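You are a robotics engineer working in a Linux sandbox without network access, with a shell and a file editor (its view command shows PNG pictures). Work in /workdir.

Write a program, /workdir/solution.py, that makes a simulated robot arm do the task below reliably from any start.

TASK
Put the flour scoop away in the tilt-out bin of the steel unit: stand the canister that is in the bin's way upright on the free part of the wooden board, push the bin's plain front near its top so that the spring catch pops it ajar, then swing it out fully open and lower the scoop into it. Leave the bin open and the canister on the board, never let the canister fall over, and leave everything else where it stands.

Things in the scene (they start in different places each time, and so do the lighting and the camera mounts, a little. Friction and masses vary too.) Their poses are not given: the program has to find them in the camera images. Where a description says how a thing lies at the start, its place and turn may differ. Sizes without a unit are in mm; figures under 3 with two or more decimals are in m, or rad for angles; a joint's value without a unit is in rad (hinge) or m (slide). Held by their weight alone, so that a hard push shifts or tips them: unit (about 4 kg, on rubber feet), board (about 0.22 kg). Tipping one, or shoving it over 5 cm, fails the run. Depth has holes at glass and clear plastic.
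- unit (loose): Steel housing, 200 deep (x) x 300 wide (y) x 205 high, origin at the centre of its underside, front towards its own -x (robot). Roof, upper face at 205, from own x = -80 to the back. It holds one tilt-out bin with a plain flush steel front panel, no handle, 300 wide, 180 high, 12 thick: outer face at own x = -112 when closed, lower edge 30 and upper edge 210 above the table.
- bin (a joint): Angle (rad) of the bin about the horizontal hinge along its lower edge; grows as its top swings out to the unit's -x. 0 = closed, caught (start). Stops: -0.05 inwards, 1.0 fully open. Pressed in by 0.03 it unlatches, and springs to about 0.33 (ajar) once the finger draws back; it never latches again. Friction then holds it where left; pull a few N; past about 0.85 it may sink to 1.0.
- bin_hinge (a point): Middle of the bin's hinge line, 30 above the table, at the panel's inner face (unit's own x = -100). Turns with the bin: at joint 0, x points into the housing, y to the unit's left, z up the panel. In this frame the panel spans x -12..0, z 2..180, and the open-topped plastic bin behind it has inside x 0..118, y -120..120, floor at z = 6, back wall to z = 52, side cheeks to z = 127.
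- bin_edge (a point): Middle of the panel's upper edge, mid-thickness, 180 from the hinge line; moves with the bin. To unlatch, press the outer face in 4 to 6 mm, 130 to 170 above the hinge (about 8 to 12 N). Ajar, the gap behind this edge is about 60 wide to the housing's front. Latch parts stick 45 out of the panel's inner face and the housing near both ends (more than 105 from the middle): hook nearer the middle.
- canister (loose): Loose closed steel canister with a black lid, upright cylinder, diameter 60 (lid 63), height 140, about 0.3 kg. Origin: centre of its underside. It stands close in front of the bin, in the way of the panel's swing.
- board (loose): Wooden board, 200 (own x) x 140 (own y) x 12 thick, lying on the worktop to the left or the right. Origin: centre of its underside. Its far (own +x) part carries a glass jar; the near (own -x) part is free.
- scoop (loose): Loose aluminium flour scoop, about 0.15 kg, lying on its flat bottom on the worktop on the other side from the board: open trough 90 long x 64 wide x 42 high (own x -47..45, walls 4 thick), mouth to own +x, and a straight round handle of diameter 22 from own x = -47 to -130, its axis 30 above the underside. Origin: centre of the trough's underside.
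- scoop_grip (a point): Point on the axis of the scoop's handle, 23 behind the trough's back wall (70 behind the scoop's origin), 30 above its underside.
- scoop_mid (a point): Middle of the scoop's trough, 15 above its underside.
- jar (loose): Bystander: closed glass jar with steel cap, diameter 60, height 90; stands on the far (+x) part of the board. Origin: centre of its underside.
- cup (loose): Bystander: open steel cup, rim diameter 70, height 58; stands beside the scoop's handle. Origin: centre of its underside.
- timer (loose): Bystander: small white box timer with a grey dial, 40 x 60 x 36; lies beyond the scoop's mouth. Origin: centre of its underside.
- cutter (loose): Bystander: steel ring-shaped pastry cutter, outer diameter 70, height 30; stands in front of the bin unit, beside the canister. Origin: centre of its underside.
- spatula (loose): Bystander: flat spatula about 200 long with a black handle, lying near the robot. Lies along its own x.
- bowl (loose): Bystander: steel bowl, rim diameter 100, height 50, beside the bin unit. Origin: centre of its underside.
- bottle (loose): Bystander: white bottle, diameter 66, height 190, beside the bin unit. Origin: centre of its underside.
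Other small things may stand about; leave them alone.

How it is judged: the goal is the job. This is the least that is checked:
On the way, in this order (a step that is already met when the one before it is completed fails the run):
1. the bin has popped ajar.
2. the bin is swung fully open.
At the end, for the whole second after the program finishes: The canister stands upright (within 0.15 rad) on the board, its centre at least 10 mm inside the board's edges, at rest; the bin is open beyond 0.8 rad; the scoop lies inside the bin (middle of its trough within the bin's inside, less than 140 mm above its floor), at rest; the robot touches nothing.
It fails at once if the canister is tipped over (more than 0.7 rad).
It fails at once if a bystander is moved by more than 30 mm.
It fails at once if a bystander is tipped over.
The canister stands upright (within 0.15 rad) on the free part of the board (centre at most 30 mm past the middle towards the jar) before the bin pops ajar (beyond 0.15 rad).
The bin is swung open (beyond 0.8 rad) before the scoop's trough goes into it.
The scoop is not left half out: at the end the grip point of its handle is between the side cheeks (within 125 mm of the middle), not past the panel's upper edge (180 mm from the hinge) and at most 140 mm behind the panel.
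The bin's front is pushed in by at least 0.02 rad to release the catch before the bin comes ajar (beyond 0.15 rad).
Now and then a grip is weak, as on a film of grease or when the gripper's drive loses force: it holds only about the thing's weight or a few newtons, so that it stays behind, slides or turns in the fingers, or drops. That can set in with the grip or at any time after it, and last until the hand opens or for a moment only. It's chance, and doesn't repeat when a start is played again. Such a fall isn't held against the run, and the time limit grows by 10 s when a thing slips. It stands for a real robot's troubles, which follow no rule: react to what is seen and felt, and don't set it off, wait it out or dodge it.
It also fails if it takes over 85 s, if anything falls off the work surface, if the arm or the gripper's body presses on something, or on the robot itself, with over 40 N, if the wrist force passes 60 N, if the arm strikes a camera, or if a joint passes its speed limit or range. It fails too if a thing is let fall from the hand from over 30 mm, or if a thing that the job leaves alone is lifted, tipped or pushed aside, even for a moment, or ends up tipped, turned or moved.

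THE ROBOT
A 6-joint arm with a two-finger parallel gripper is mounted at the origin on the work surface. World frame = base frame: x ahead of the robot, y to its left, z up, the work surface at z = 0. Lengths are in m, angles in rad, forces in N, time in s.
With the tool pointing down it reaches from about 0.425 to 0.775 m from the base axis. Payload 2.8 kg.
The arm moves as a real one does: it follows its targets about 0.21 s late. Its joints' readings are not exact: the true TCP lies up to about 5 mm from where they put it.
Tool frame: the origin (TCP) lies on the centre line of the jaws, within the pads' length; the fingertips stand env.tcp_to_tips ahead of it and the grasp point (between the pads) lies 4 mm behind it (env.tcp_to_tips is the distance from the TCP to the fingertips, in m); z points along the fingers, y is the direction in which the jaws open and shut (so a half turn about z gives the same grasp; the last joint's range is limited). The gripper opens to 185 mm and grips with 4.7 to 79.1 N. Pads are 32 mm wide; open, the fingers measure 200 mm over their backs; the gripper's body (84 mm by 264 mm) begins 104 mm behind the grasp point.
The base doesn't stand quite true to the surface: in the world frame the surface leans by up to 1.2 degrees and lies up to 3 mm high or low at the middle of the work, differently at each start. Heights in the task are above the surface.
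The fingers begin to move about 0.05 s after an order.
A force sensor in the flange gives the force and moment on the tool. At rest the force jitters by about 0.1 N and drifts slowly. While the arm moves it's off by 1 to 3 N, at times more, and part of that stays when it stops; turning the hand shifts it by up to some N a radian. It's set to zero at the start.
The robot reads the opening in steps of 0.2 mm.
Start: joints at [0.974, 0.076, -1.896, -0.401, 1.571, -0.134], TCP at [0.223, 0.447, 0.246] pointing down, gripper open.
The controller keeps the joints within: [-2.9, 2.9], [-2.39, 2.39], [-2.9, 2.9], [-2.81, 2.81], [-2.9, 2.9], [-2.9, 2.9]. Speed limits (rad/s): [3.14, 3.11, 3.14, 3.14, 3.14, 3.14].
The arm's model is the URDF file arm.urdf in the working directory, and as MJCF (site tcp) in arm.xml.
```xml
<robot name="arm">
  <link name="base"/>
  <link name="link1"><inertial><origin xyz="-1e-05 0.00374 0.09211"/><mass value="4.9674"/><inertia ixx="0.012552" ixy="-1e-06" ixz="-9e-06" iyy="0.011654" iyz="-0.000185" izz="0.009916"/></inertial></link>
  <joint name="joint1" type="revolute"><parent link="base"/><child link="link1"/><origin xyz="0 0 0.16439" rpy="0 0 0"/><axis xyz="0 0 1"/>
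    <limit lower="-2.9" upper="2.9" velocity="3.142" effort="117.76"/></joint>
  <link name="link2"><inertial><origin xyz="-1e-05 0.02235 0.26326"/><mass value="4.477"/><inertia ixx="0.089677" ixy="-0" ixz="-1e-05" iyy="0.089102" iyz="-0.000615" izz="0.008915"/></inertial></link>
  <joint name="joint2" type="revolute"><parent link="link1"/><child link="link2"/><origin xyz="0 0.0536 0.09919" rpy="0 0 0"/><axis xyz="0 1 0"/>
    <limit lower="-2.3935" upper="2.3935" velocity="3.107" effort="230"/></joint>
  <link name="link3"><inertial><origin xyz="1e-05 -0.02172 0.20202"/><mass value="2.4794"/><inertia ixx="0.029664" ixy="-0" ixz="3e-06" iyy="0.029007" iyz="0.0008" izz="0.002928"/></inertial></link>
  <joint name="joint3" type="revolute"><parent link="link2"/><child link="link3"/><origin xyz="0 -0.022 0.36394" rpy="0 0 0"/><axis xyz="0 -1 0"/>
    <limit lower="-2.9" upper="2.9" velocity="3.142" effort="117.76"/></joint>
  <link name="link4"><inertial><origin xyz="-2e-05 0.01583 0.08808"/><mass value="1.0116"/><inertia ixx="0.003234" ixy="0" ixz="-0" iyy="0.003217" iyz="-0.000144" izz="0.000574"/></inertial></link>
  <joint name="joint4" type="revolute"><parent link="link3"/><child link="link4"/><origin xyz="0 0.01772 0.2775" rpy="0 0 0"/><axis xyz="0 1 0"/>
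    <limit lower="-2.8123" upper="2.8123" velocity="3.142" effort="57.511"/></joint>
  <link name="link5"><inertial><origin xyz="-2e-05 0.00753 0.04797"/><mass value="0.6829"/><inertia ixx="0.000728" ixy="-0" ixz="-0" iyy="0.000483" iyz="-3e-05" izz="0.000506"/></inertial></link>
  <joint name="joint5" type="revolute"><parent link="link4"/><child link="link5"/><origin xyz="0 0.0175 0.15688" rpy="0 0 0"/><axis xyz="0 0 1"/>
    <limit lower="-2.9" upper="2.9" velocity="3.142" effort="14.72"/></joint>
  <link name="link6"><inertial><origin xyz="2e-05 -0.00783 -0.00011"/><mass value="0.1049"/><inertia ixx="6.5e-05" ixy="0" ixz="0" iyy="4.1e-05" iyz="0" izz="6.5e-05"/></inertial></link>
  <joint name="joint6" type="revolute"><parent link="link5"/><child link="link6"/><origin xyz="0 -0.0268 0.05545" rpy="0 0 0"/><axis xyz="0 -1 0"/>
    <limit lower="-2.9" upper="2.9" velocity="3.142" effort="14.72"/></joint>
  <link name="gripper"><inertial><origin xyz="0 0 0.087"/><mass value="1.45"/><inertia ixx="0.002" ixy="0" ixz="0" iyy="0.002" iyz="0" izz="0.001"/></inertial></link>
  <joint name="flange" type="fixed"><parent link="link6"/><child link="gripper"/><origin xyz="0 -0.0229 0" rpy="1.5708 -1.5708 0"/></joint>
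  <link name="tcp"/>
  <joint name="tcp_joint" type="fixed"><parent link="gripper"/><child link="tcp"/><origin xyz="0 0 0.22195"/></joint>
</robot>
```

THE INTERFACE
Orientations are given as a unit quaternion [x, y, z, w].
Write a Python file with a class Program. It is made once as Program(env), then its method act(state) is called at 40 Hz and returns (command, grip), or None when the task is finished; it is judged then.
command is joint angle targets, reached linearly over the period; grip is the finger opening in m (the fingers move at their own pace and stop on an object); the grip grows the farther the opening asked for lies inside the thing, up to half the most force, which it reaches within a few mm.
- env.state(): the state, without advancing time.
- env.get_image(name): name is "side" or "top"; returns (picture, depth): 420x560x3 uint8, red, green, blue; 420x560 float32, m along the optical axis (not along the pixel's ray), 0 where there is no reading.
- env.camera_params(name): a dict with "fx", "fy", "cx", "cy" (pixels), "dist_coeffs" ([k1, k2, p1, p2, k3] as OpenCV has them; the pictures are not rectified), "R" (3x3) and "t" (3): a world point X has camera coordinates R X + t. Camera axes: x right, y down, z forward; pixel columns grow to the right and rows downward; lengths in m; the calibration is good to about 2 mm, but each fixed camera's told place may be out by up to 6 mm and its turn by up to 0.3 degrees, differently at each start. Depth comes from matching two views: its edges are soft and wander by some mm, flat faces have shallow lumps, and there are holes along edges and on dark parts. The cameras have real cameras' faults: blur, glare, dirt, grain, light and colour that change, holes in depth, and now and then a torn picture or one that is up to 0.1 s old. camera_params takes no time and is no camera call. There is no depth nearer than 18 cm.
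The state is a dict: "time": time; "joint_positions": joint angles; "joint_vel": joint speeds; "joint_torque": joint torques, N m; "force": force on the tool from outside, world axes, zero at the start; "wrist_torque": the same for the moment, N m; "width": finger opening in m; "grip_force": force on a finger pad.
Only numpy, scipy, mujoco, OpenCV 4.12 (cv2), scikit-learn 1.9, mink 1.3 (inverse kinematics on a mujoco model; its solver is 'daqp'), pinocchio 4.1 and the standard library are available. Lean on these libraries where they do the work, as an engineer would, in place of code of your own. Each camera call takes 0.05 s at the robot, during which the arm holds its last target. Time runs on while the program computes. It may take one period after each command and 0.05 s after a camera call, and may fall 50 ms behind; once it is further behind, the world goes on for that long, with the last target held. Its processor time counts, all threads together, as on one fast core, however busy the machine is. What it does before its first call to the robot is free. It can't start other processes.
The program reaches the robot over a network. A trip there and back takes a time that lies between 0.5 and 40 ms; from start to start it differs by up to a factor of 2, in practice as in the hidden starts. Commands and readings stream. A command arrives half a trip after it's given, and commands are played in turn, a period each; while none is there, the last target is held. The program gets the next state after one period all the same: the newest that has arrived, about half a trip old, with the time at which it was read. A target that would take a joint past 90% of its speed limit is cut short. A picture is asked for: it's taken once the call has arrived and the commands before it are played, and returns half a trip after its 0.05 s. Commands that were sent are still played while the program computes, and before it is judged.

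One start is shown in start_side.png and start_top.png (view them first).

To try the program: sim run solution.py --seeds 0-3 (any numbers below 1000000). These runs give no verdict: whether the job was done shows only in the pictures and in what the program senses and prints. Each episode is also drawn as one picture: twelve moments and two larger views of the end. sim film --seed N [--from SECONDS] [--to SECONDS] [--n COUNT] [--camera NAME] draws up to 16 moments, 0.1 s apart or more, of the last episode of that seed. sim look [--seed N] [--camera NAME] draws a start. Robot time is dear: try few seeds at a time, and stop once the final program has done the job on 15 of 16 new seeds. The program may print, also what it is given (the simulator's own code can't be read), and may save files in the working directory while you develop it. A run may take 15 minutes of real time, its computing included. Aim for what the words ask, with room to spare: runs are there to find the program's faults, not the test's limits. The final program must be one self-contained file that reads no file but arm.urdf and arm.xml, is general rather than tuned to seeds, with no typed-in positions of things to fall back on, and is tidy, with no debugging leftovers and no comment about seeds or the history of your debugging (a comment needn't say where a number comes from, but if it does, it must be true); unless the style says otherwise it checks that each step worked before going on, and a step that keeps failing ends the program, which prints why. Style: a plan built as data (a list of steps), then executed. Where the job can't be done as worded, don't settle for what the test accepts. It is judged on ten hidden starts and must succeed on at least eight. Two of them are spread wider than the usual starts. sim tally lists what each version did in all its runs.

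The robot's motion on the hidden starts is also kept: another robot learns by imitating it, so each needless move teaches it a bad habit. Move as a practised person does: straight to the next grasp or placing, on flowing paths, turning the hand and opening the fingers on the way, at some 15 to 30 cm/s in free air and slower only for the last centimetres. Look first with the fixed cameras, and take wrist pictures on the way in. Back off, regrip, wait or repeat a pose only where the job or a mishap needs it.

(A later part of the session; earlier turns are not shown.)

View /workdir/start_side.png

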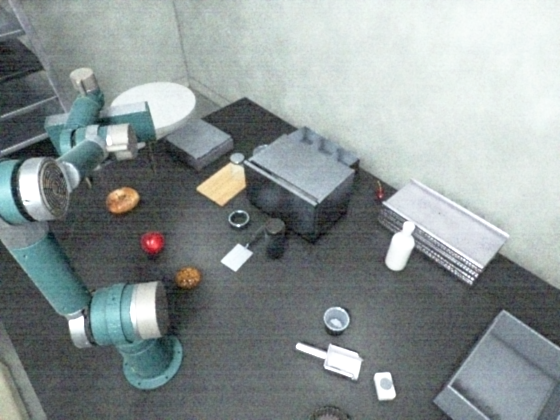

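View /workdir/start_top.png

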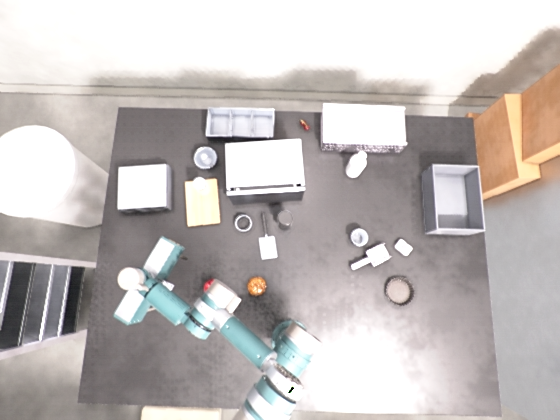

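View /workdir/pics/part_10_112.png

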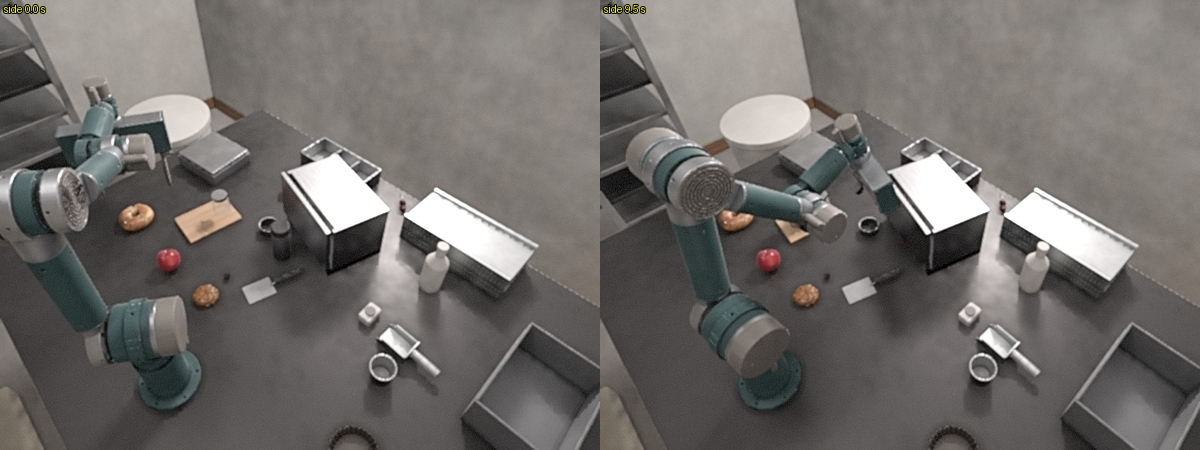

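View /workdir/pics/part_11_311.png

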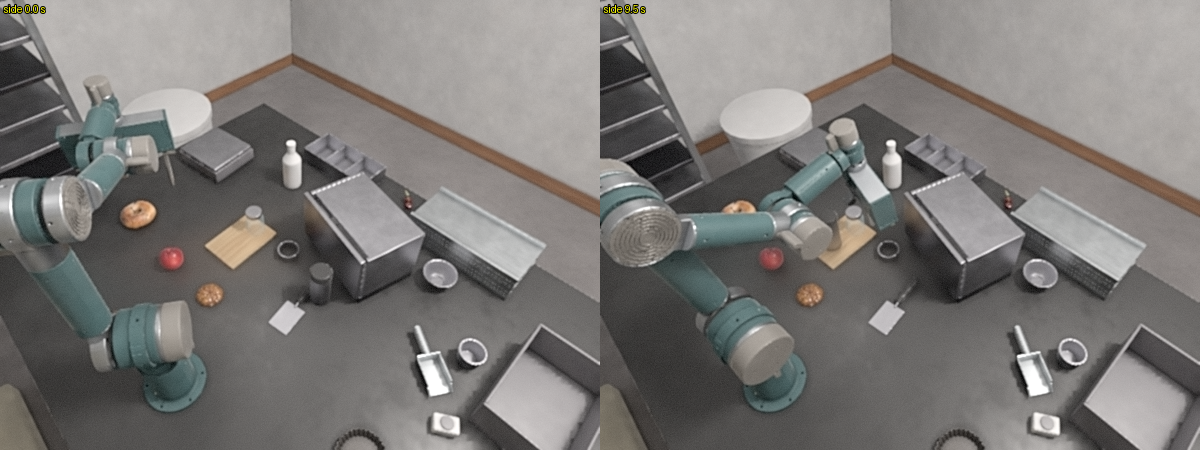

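```bash
cd /workdir && cat > dev/diff.py <<'X'
import sys,subprocess,cv2,numpy as np
def pair(s,cam,t):
    o=subprocess.run(f'sim film --seed {s} --from 0 --to {t} --n 2 --camera {cam}',shell=True,capture_output=True,text=True).stdout
    im=cv2.imread(o.split('picture:')[1].split()[0],0).astype(np.float32);a,b=im[:450,:600],im[:450,600:]
    def n(x):
        x=cv2.GaussianBlur(x,(0,0),.8);return np.clip(128+110*np.log((x+8)/(cv2.GaussianBlur(x,(0,0),25)+8)),0,255)
    a,b=n(a),n(b);r=np.dstack([b,b,a]).astype(np.uint8)
    r=r[130:330,130:470] if cam=='top' else r[140:440,130:510]
    r=cv2.resize(r,(600,400),interpolation=cv2.INTER_CUBIC);cv2.putText(r,f'{s} {t}',(5,25),0,.8,(0,255,255),2);return r
out=sys.argv[1];cam=sys.argv[2];t=sys.argv[3];ims=[pair(s,cam,t) for s in sys.argv[4:]]
while len(ims)%3: ims.append(ims[0]*0)
cv2.imwrite(out,np.vstack([np.hstack(ims[i:i+3]) for i in range(0,len(ims),3)]))
X
A="108 109 110 111 112 113 114 115 117 118 119"; B="300 301 302 303 304 305 306 307 309 310 311"
python3 dev/diff.py pics/dA.png top 90 $A; python3 dev/diff.py pics/dB.png top 90 $B; python3 dev/diff.py pics/dA2.png side 9.5 $A; python3 dev/diff.py pics/dB2.png side 9.5 $B
```

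View /workdir/pics/dA.png

View /workdir/pics/dA2.png

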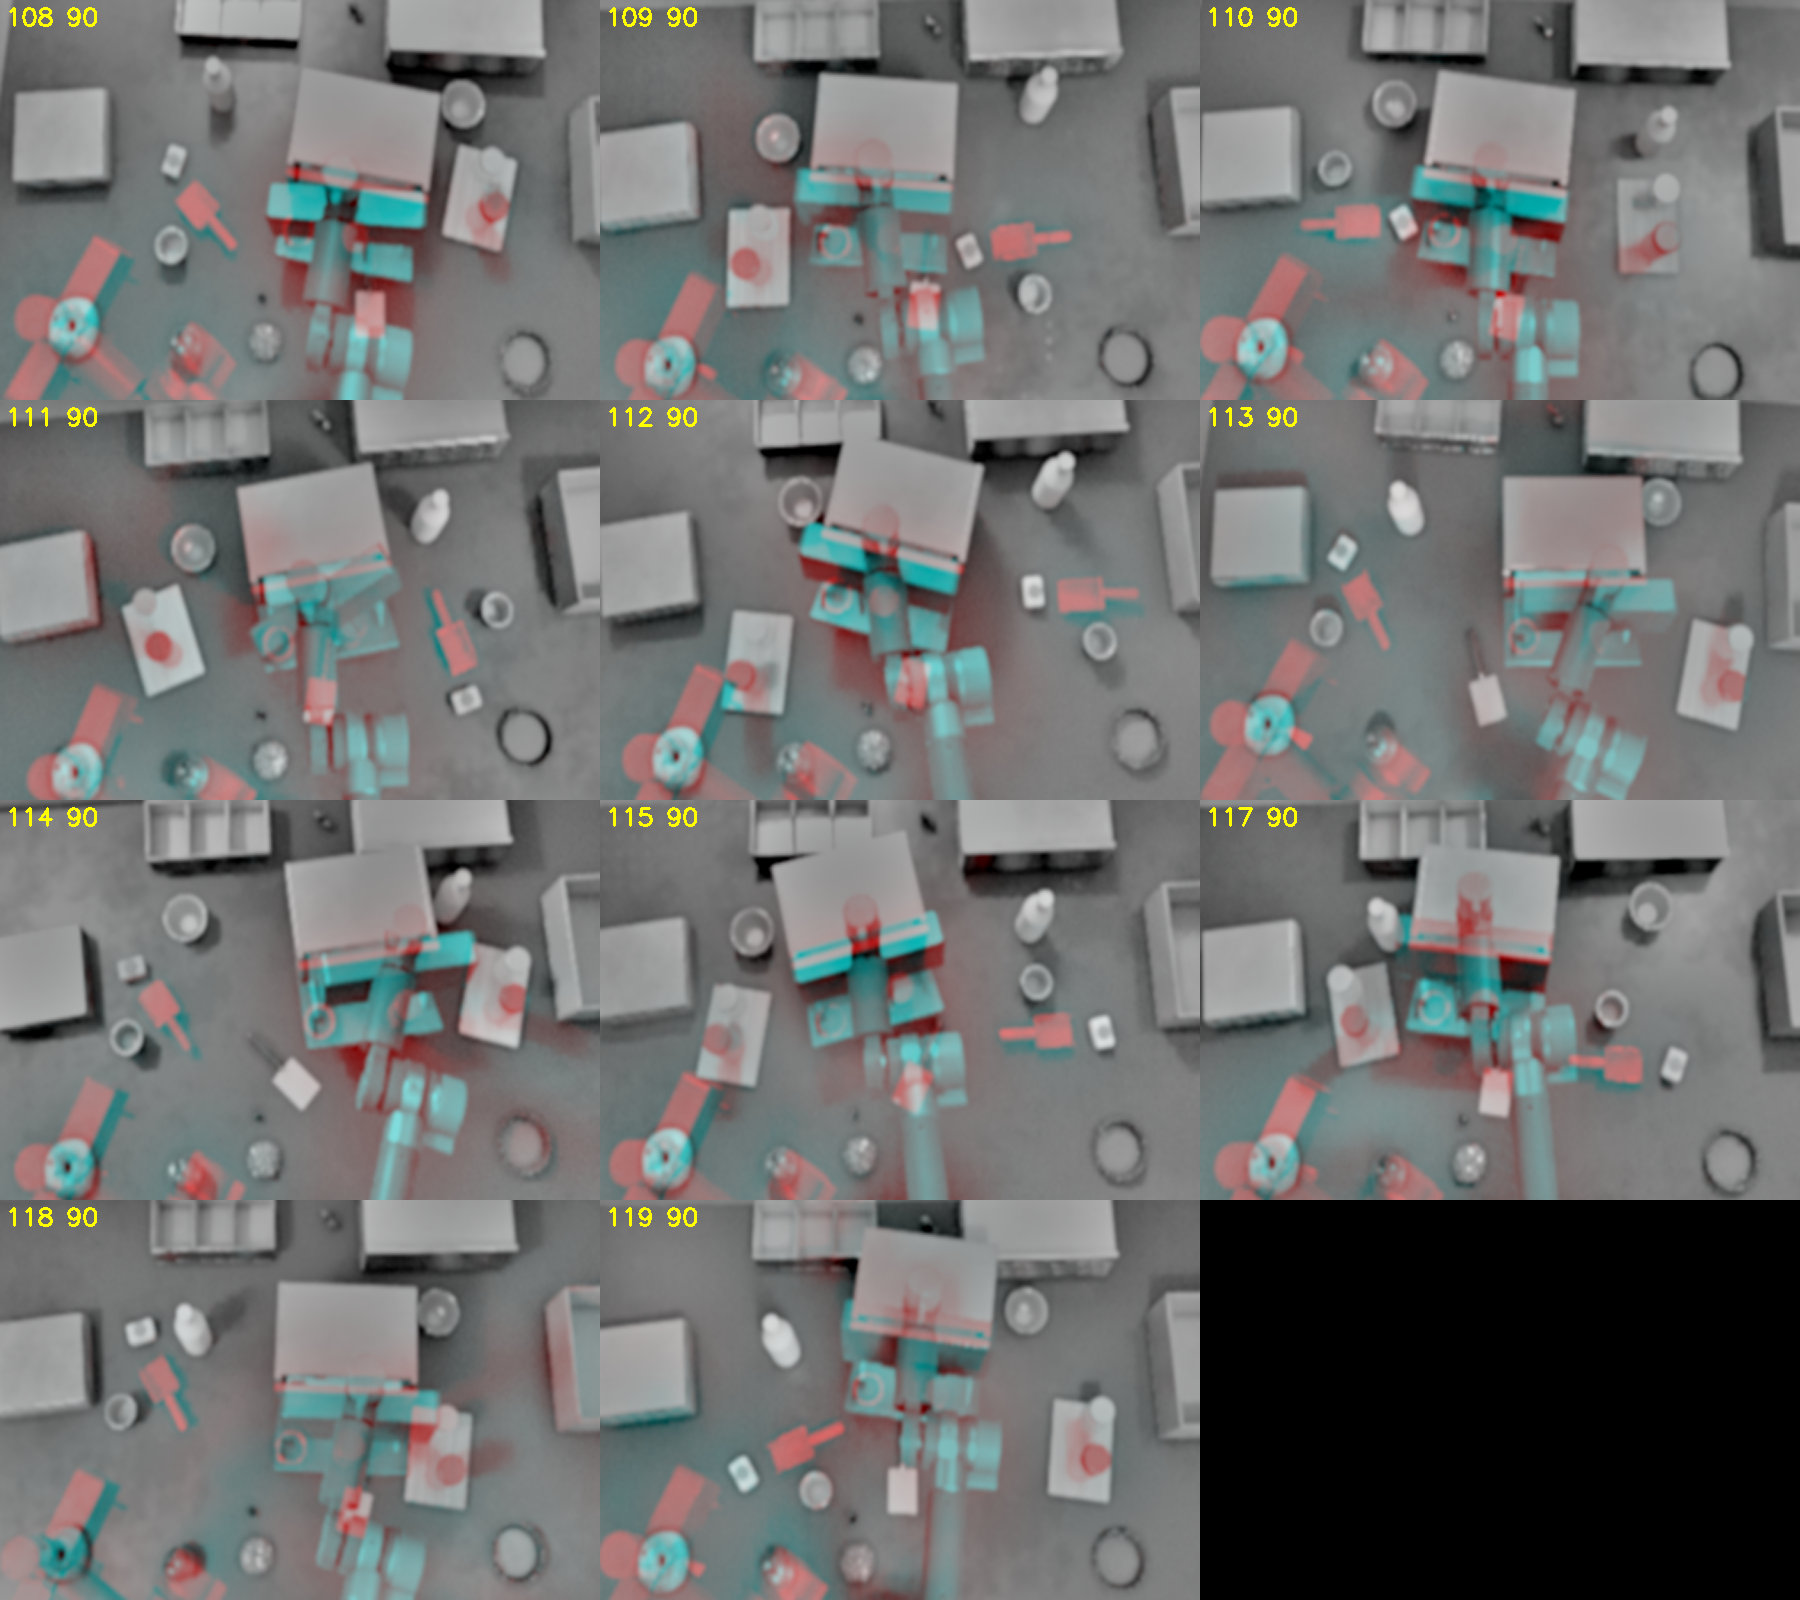

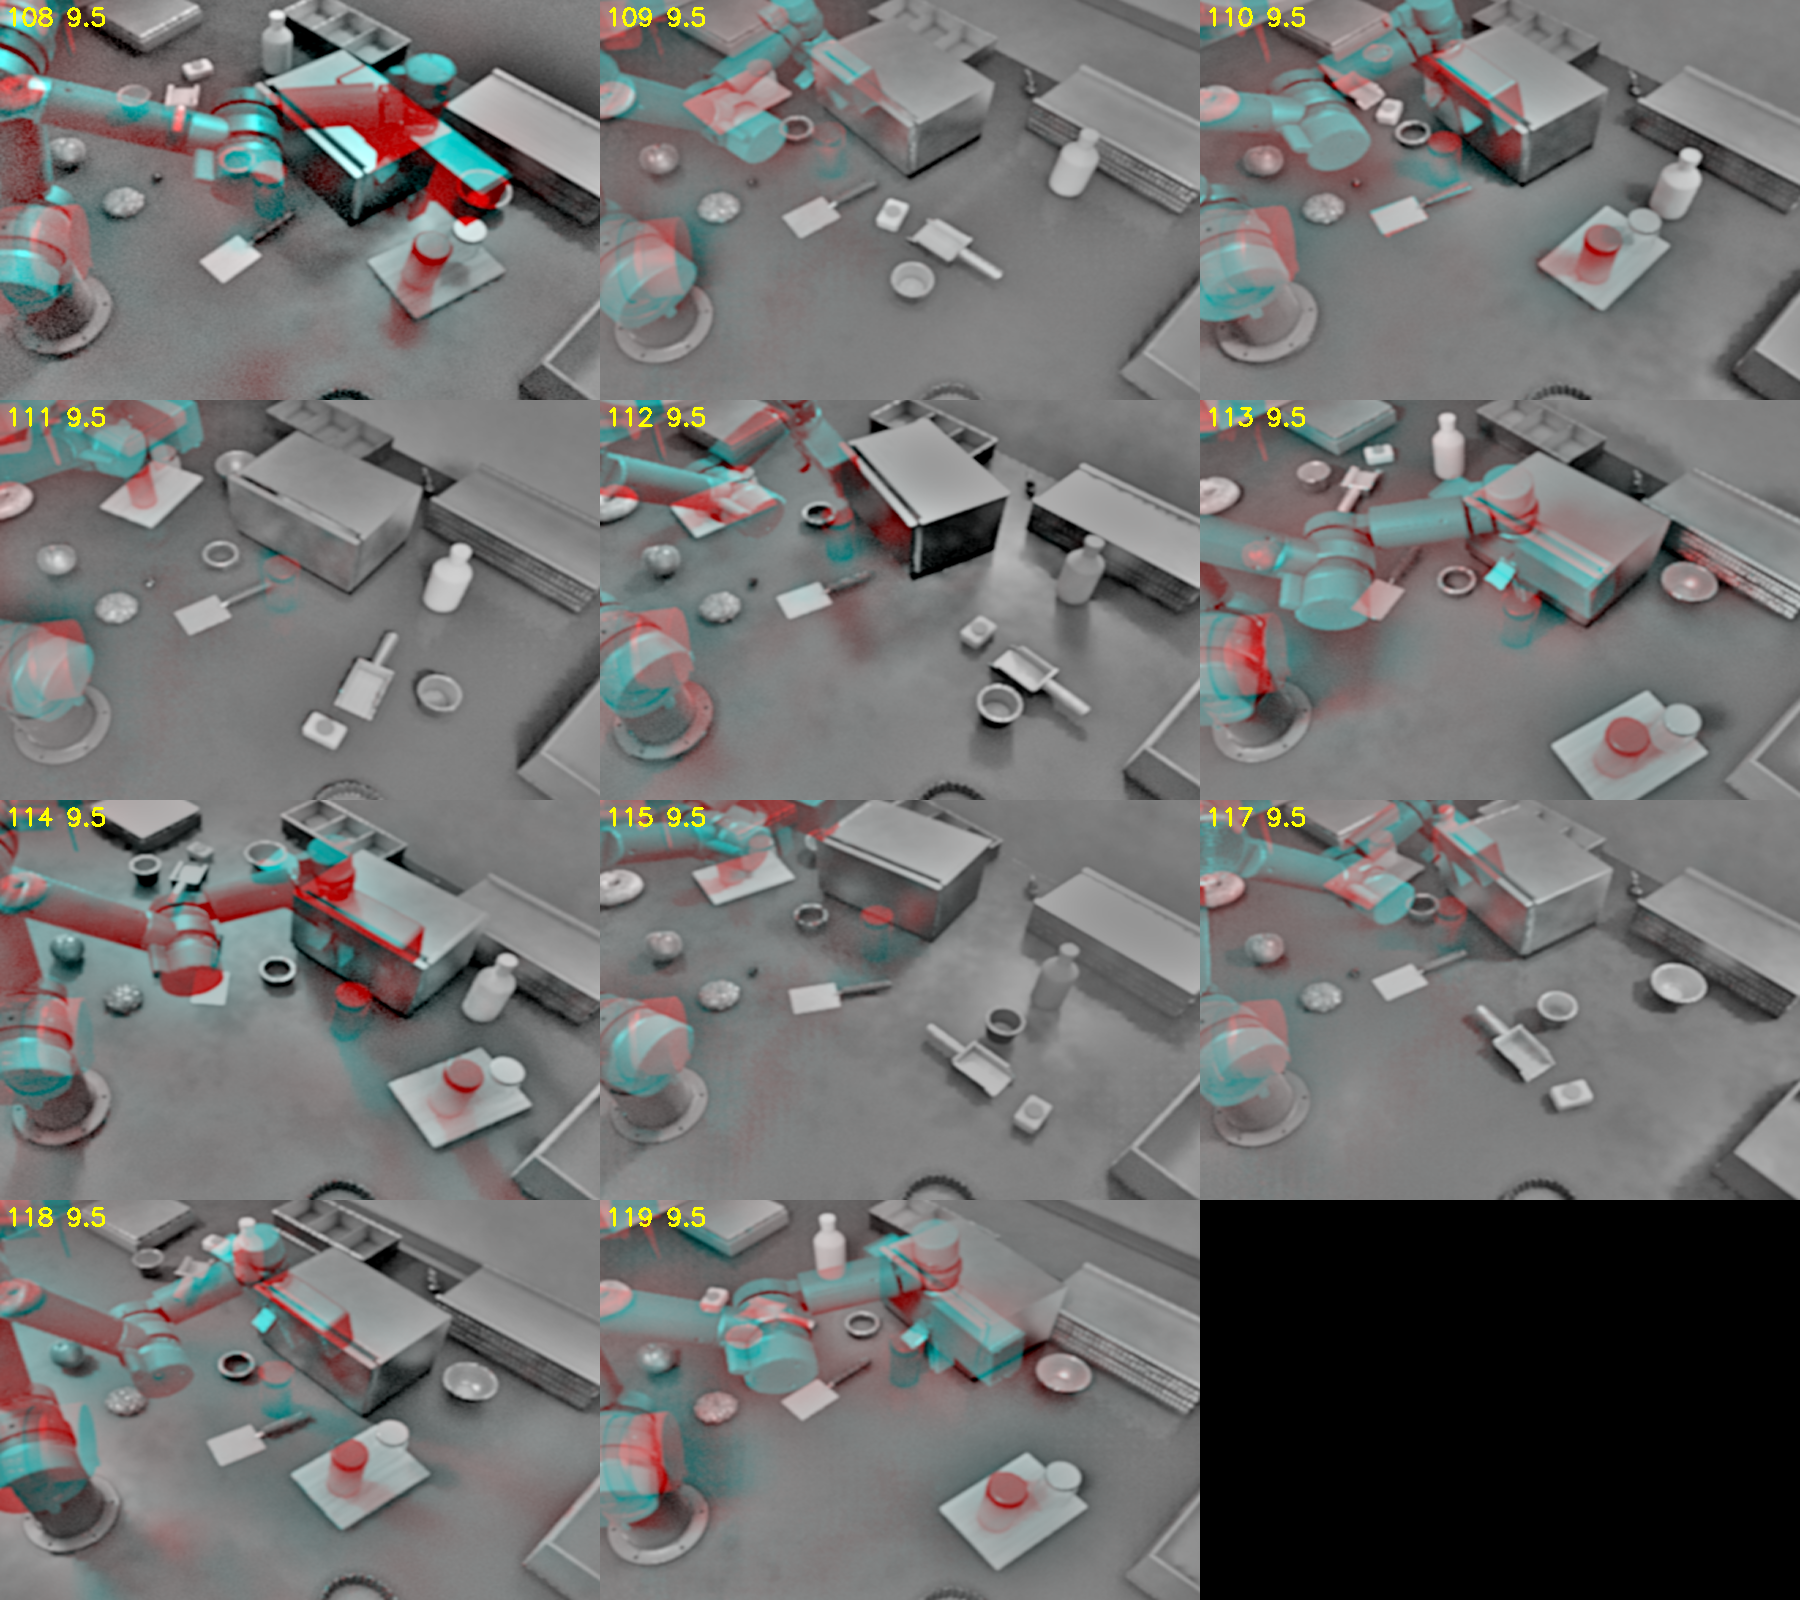

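View /workdir/pics/dB2.png

View /workdir/pics/dB.png

```bash
cd /workdir && md5sum solution.py; cat > dev/zoom.py <<'X'
import sys,subprocess,cv2,numpy as np
s,cam=sys.argv[1:3];x0,y0,x1,y1=map(int,sys.argv[3:7]);ts=sys.argv[7:];ims=[]
for a,b in zip(ts[::2],ts[1::2]):
    o=subprocess.run(f'sim film --seed {s} --from {a} --to {b} --n 2 --camera {cam}',shell=True,capture_output=True,text=True).stdout
    im=cv2.imread(o.split('picture:')[1].split()[0])
    for t,f in((a,im[:450,:600]),(b,im[:450,600:])):
        r=cv2.resize((255*(f[y0:y1,x0:x1]/255.)**.6).astype(np.uint8),(450,400),interpolation=cv2.INTER_CUBIC);cv2.putText(r,t,(5,25),0,.8,(0,255,255),2);ims.append(r)
cv2.imwrite('pics/zoom.png',np.vstack([np.hstack(ims[i:i+4]) for i in range(0,len(ims),4)]))
X
python3 dev/zoom.py 110 side 200 190 350 323 0 3.0 3.4 3.7 4.0 4.3 4.6 4.9 5.2 5.5 6.0 7.0
```

View /workdir/pics/zoom.png

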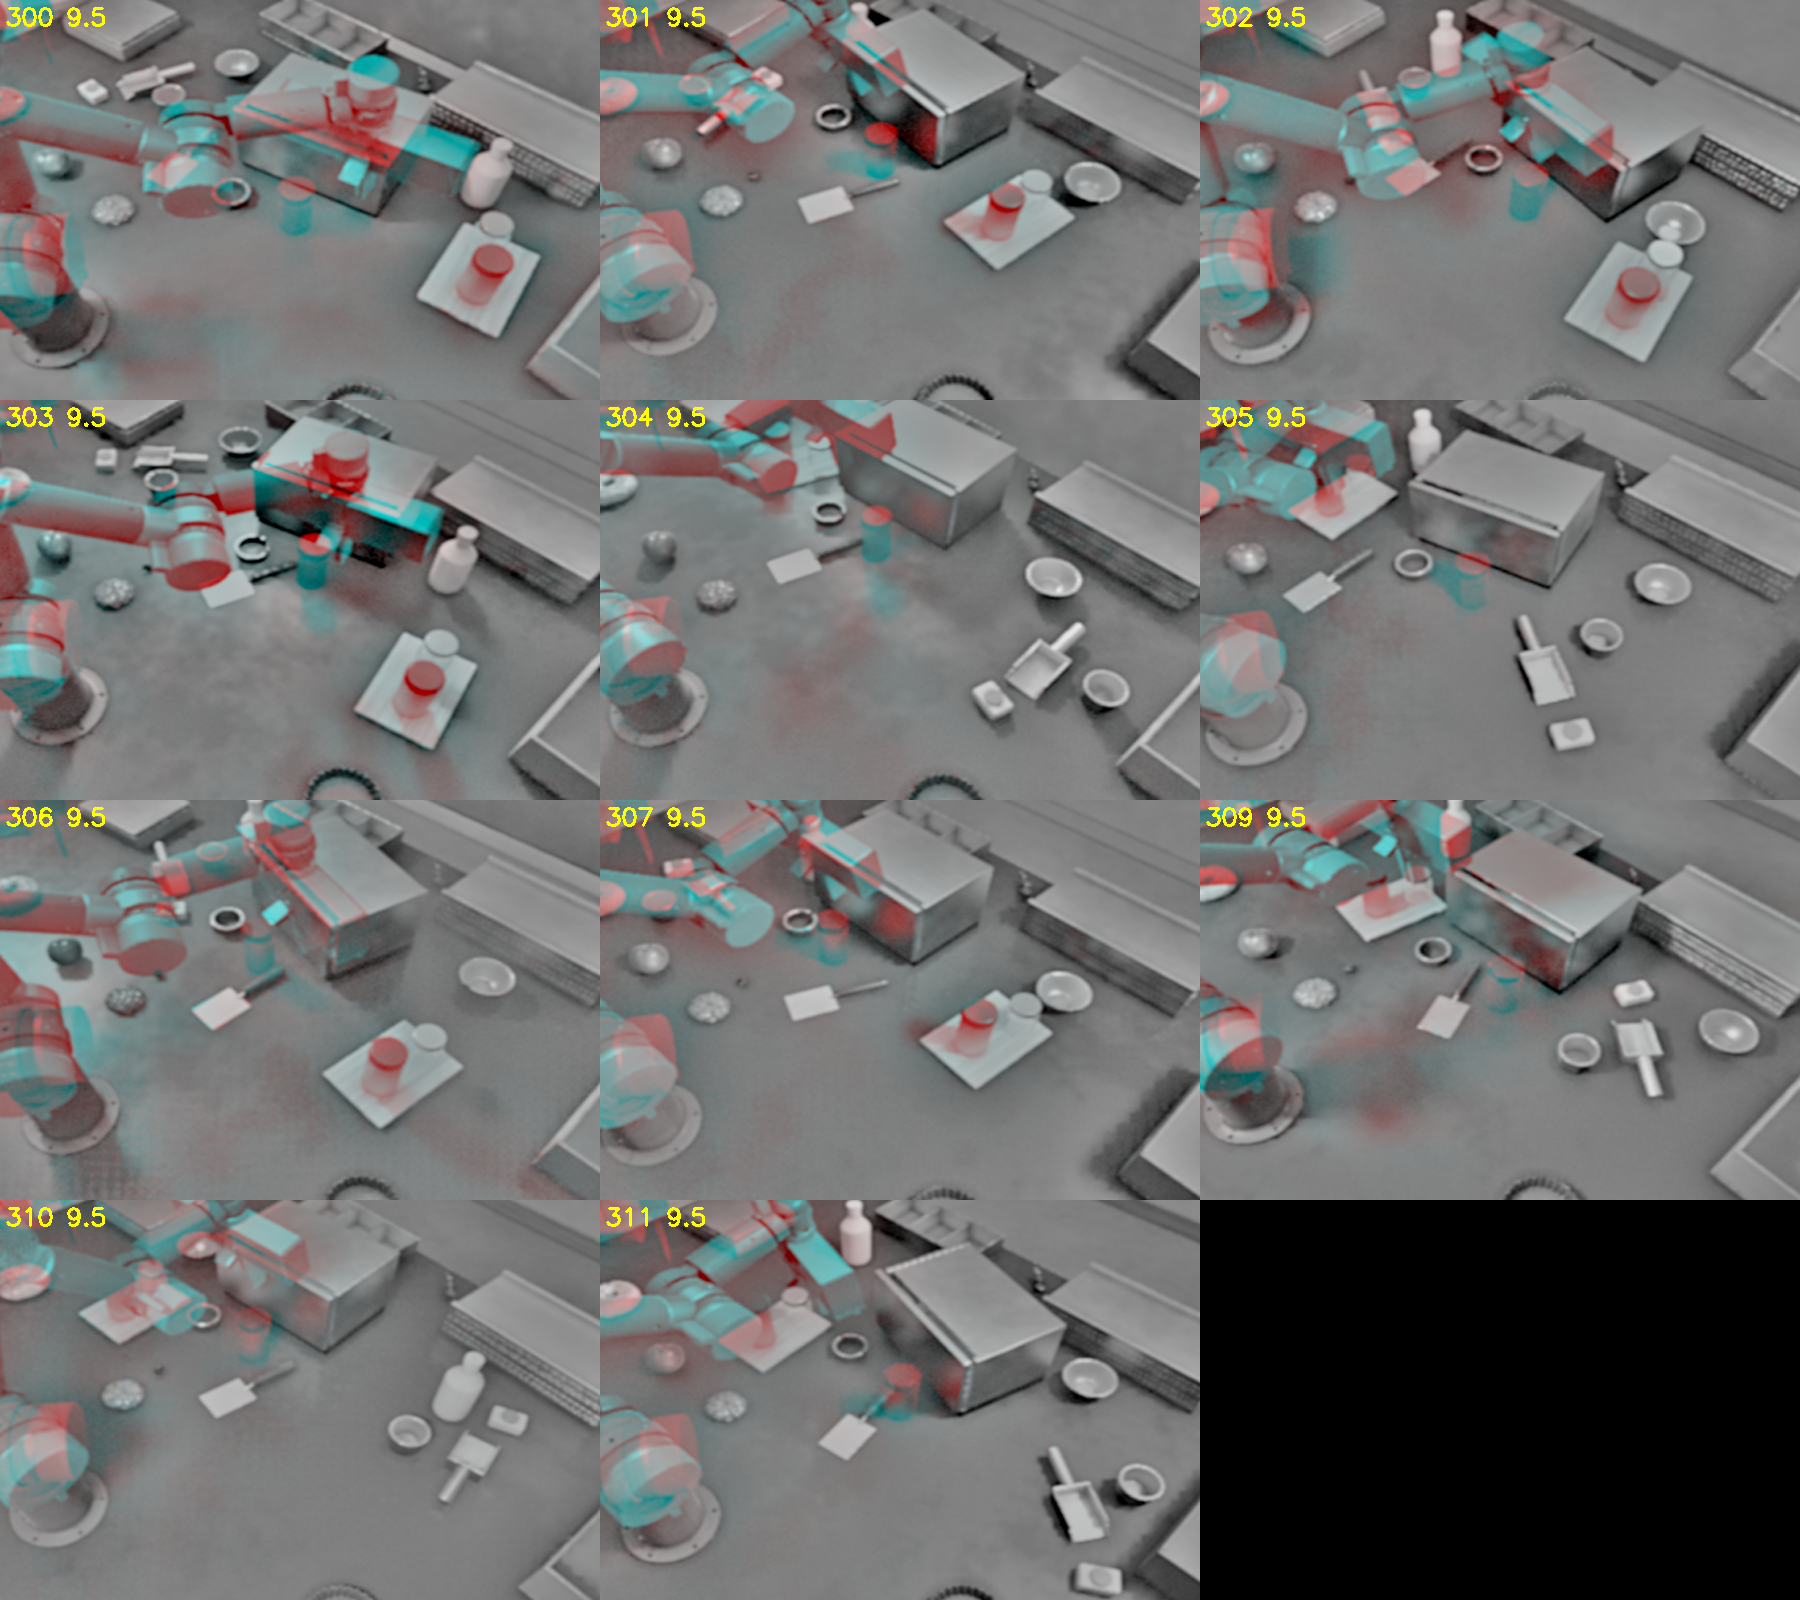

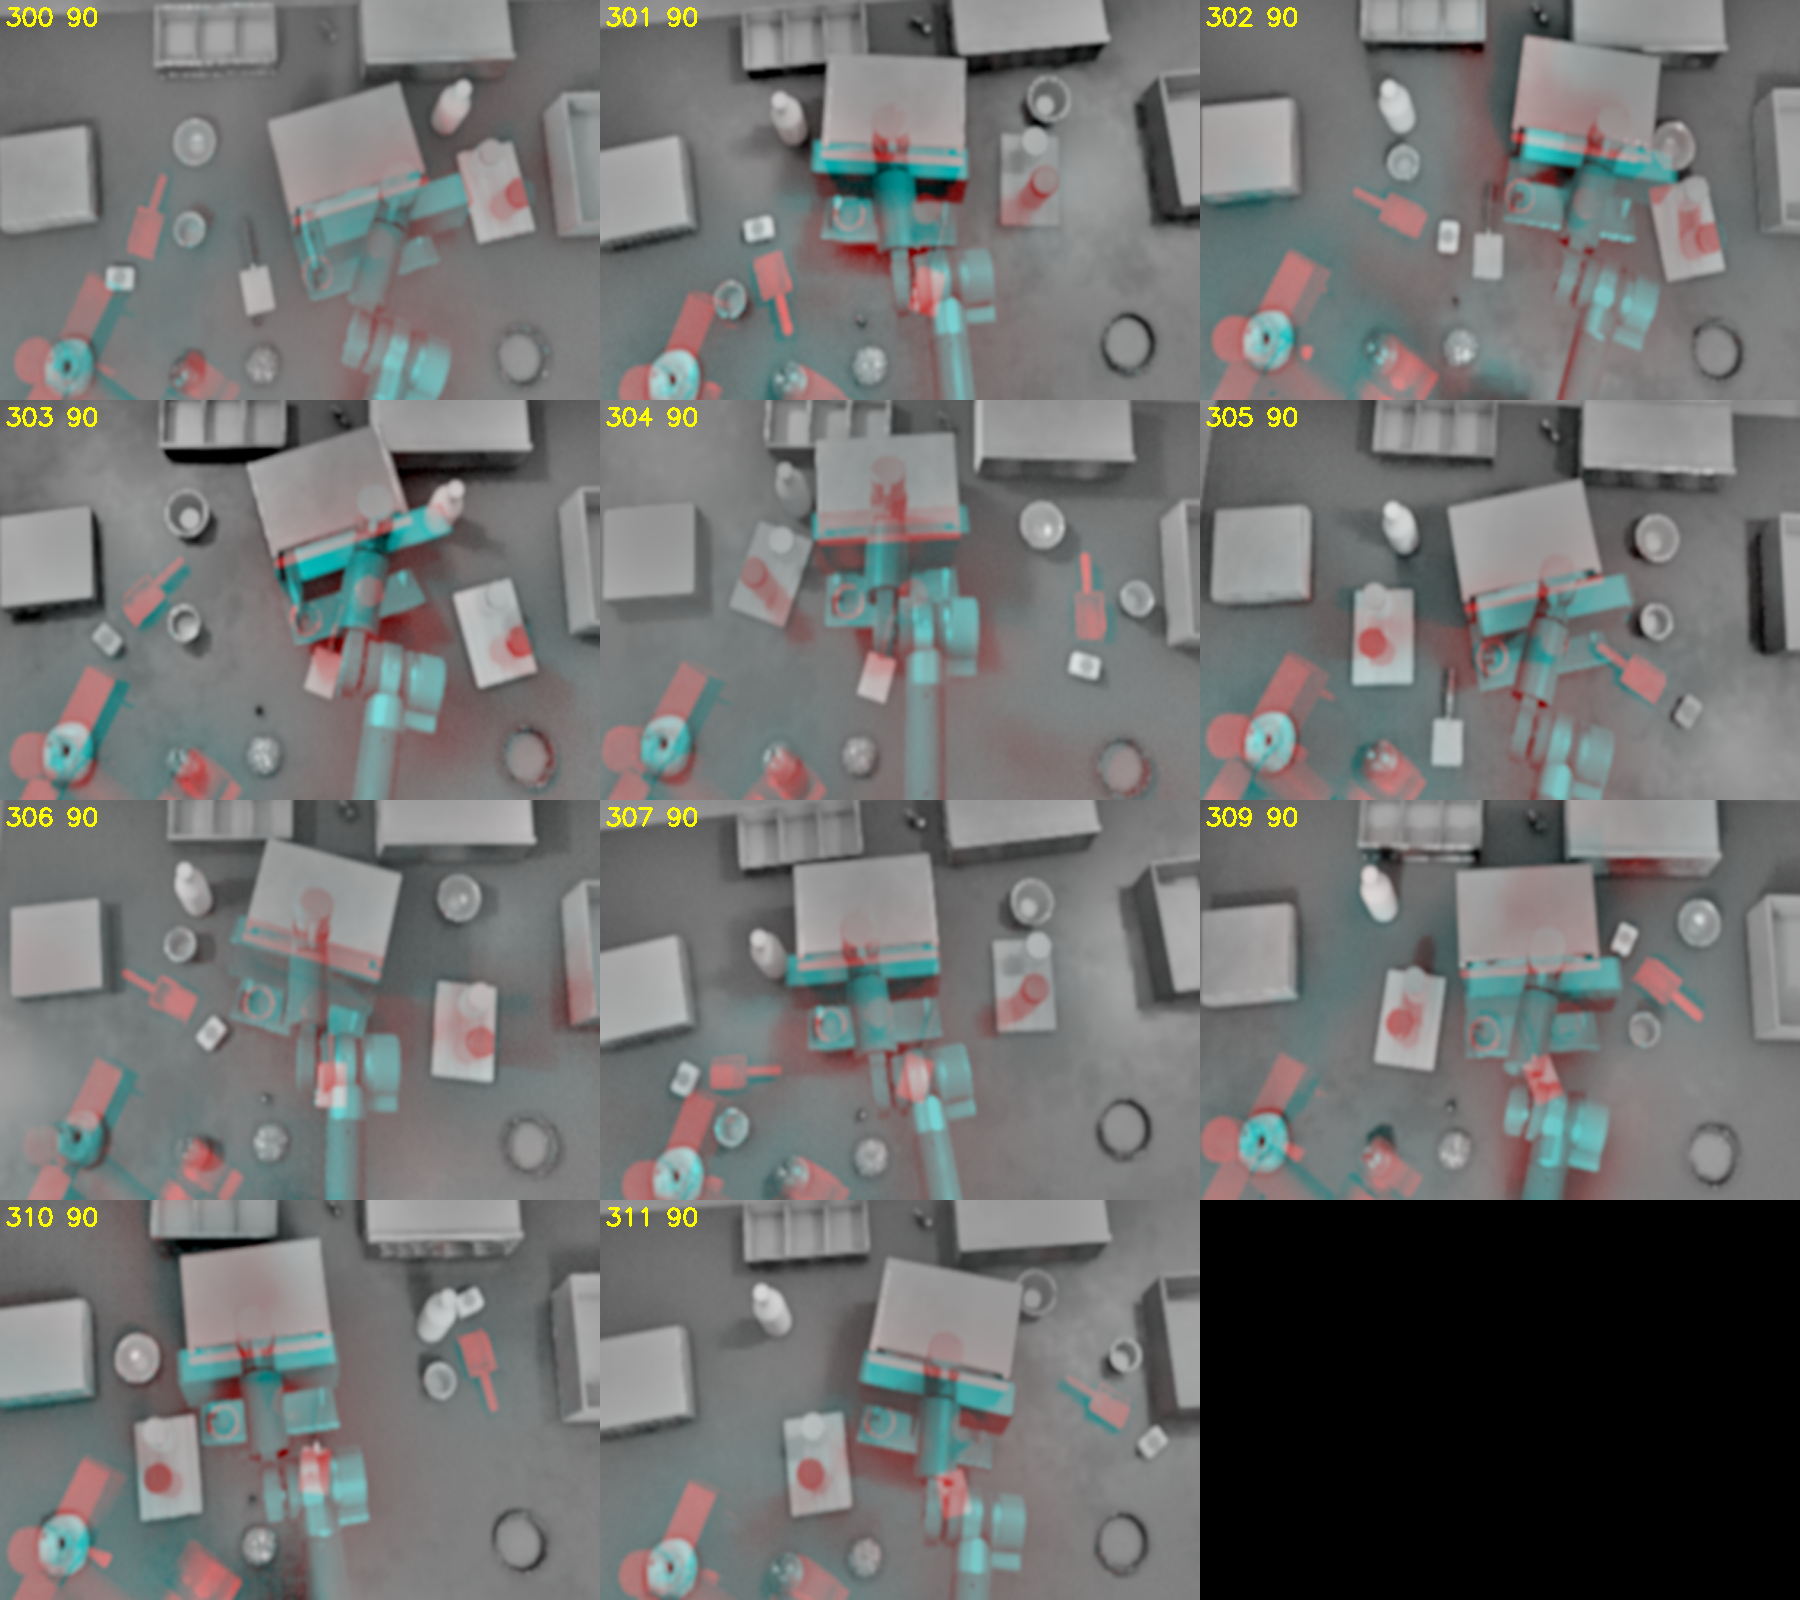

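```text
167390c9ceeb3c7163b2f08497b3e311  solution.py
```

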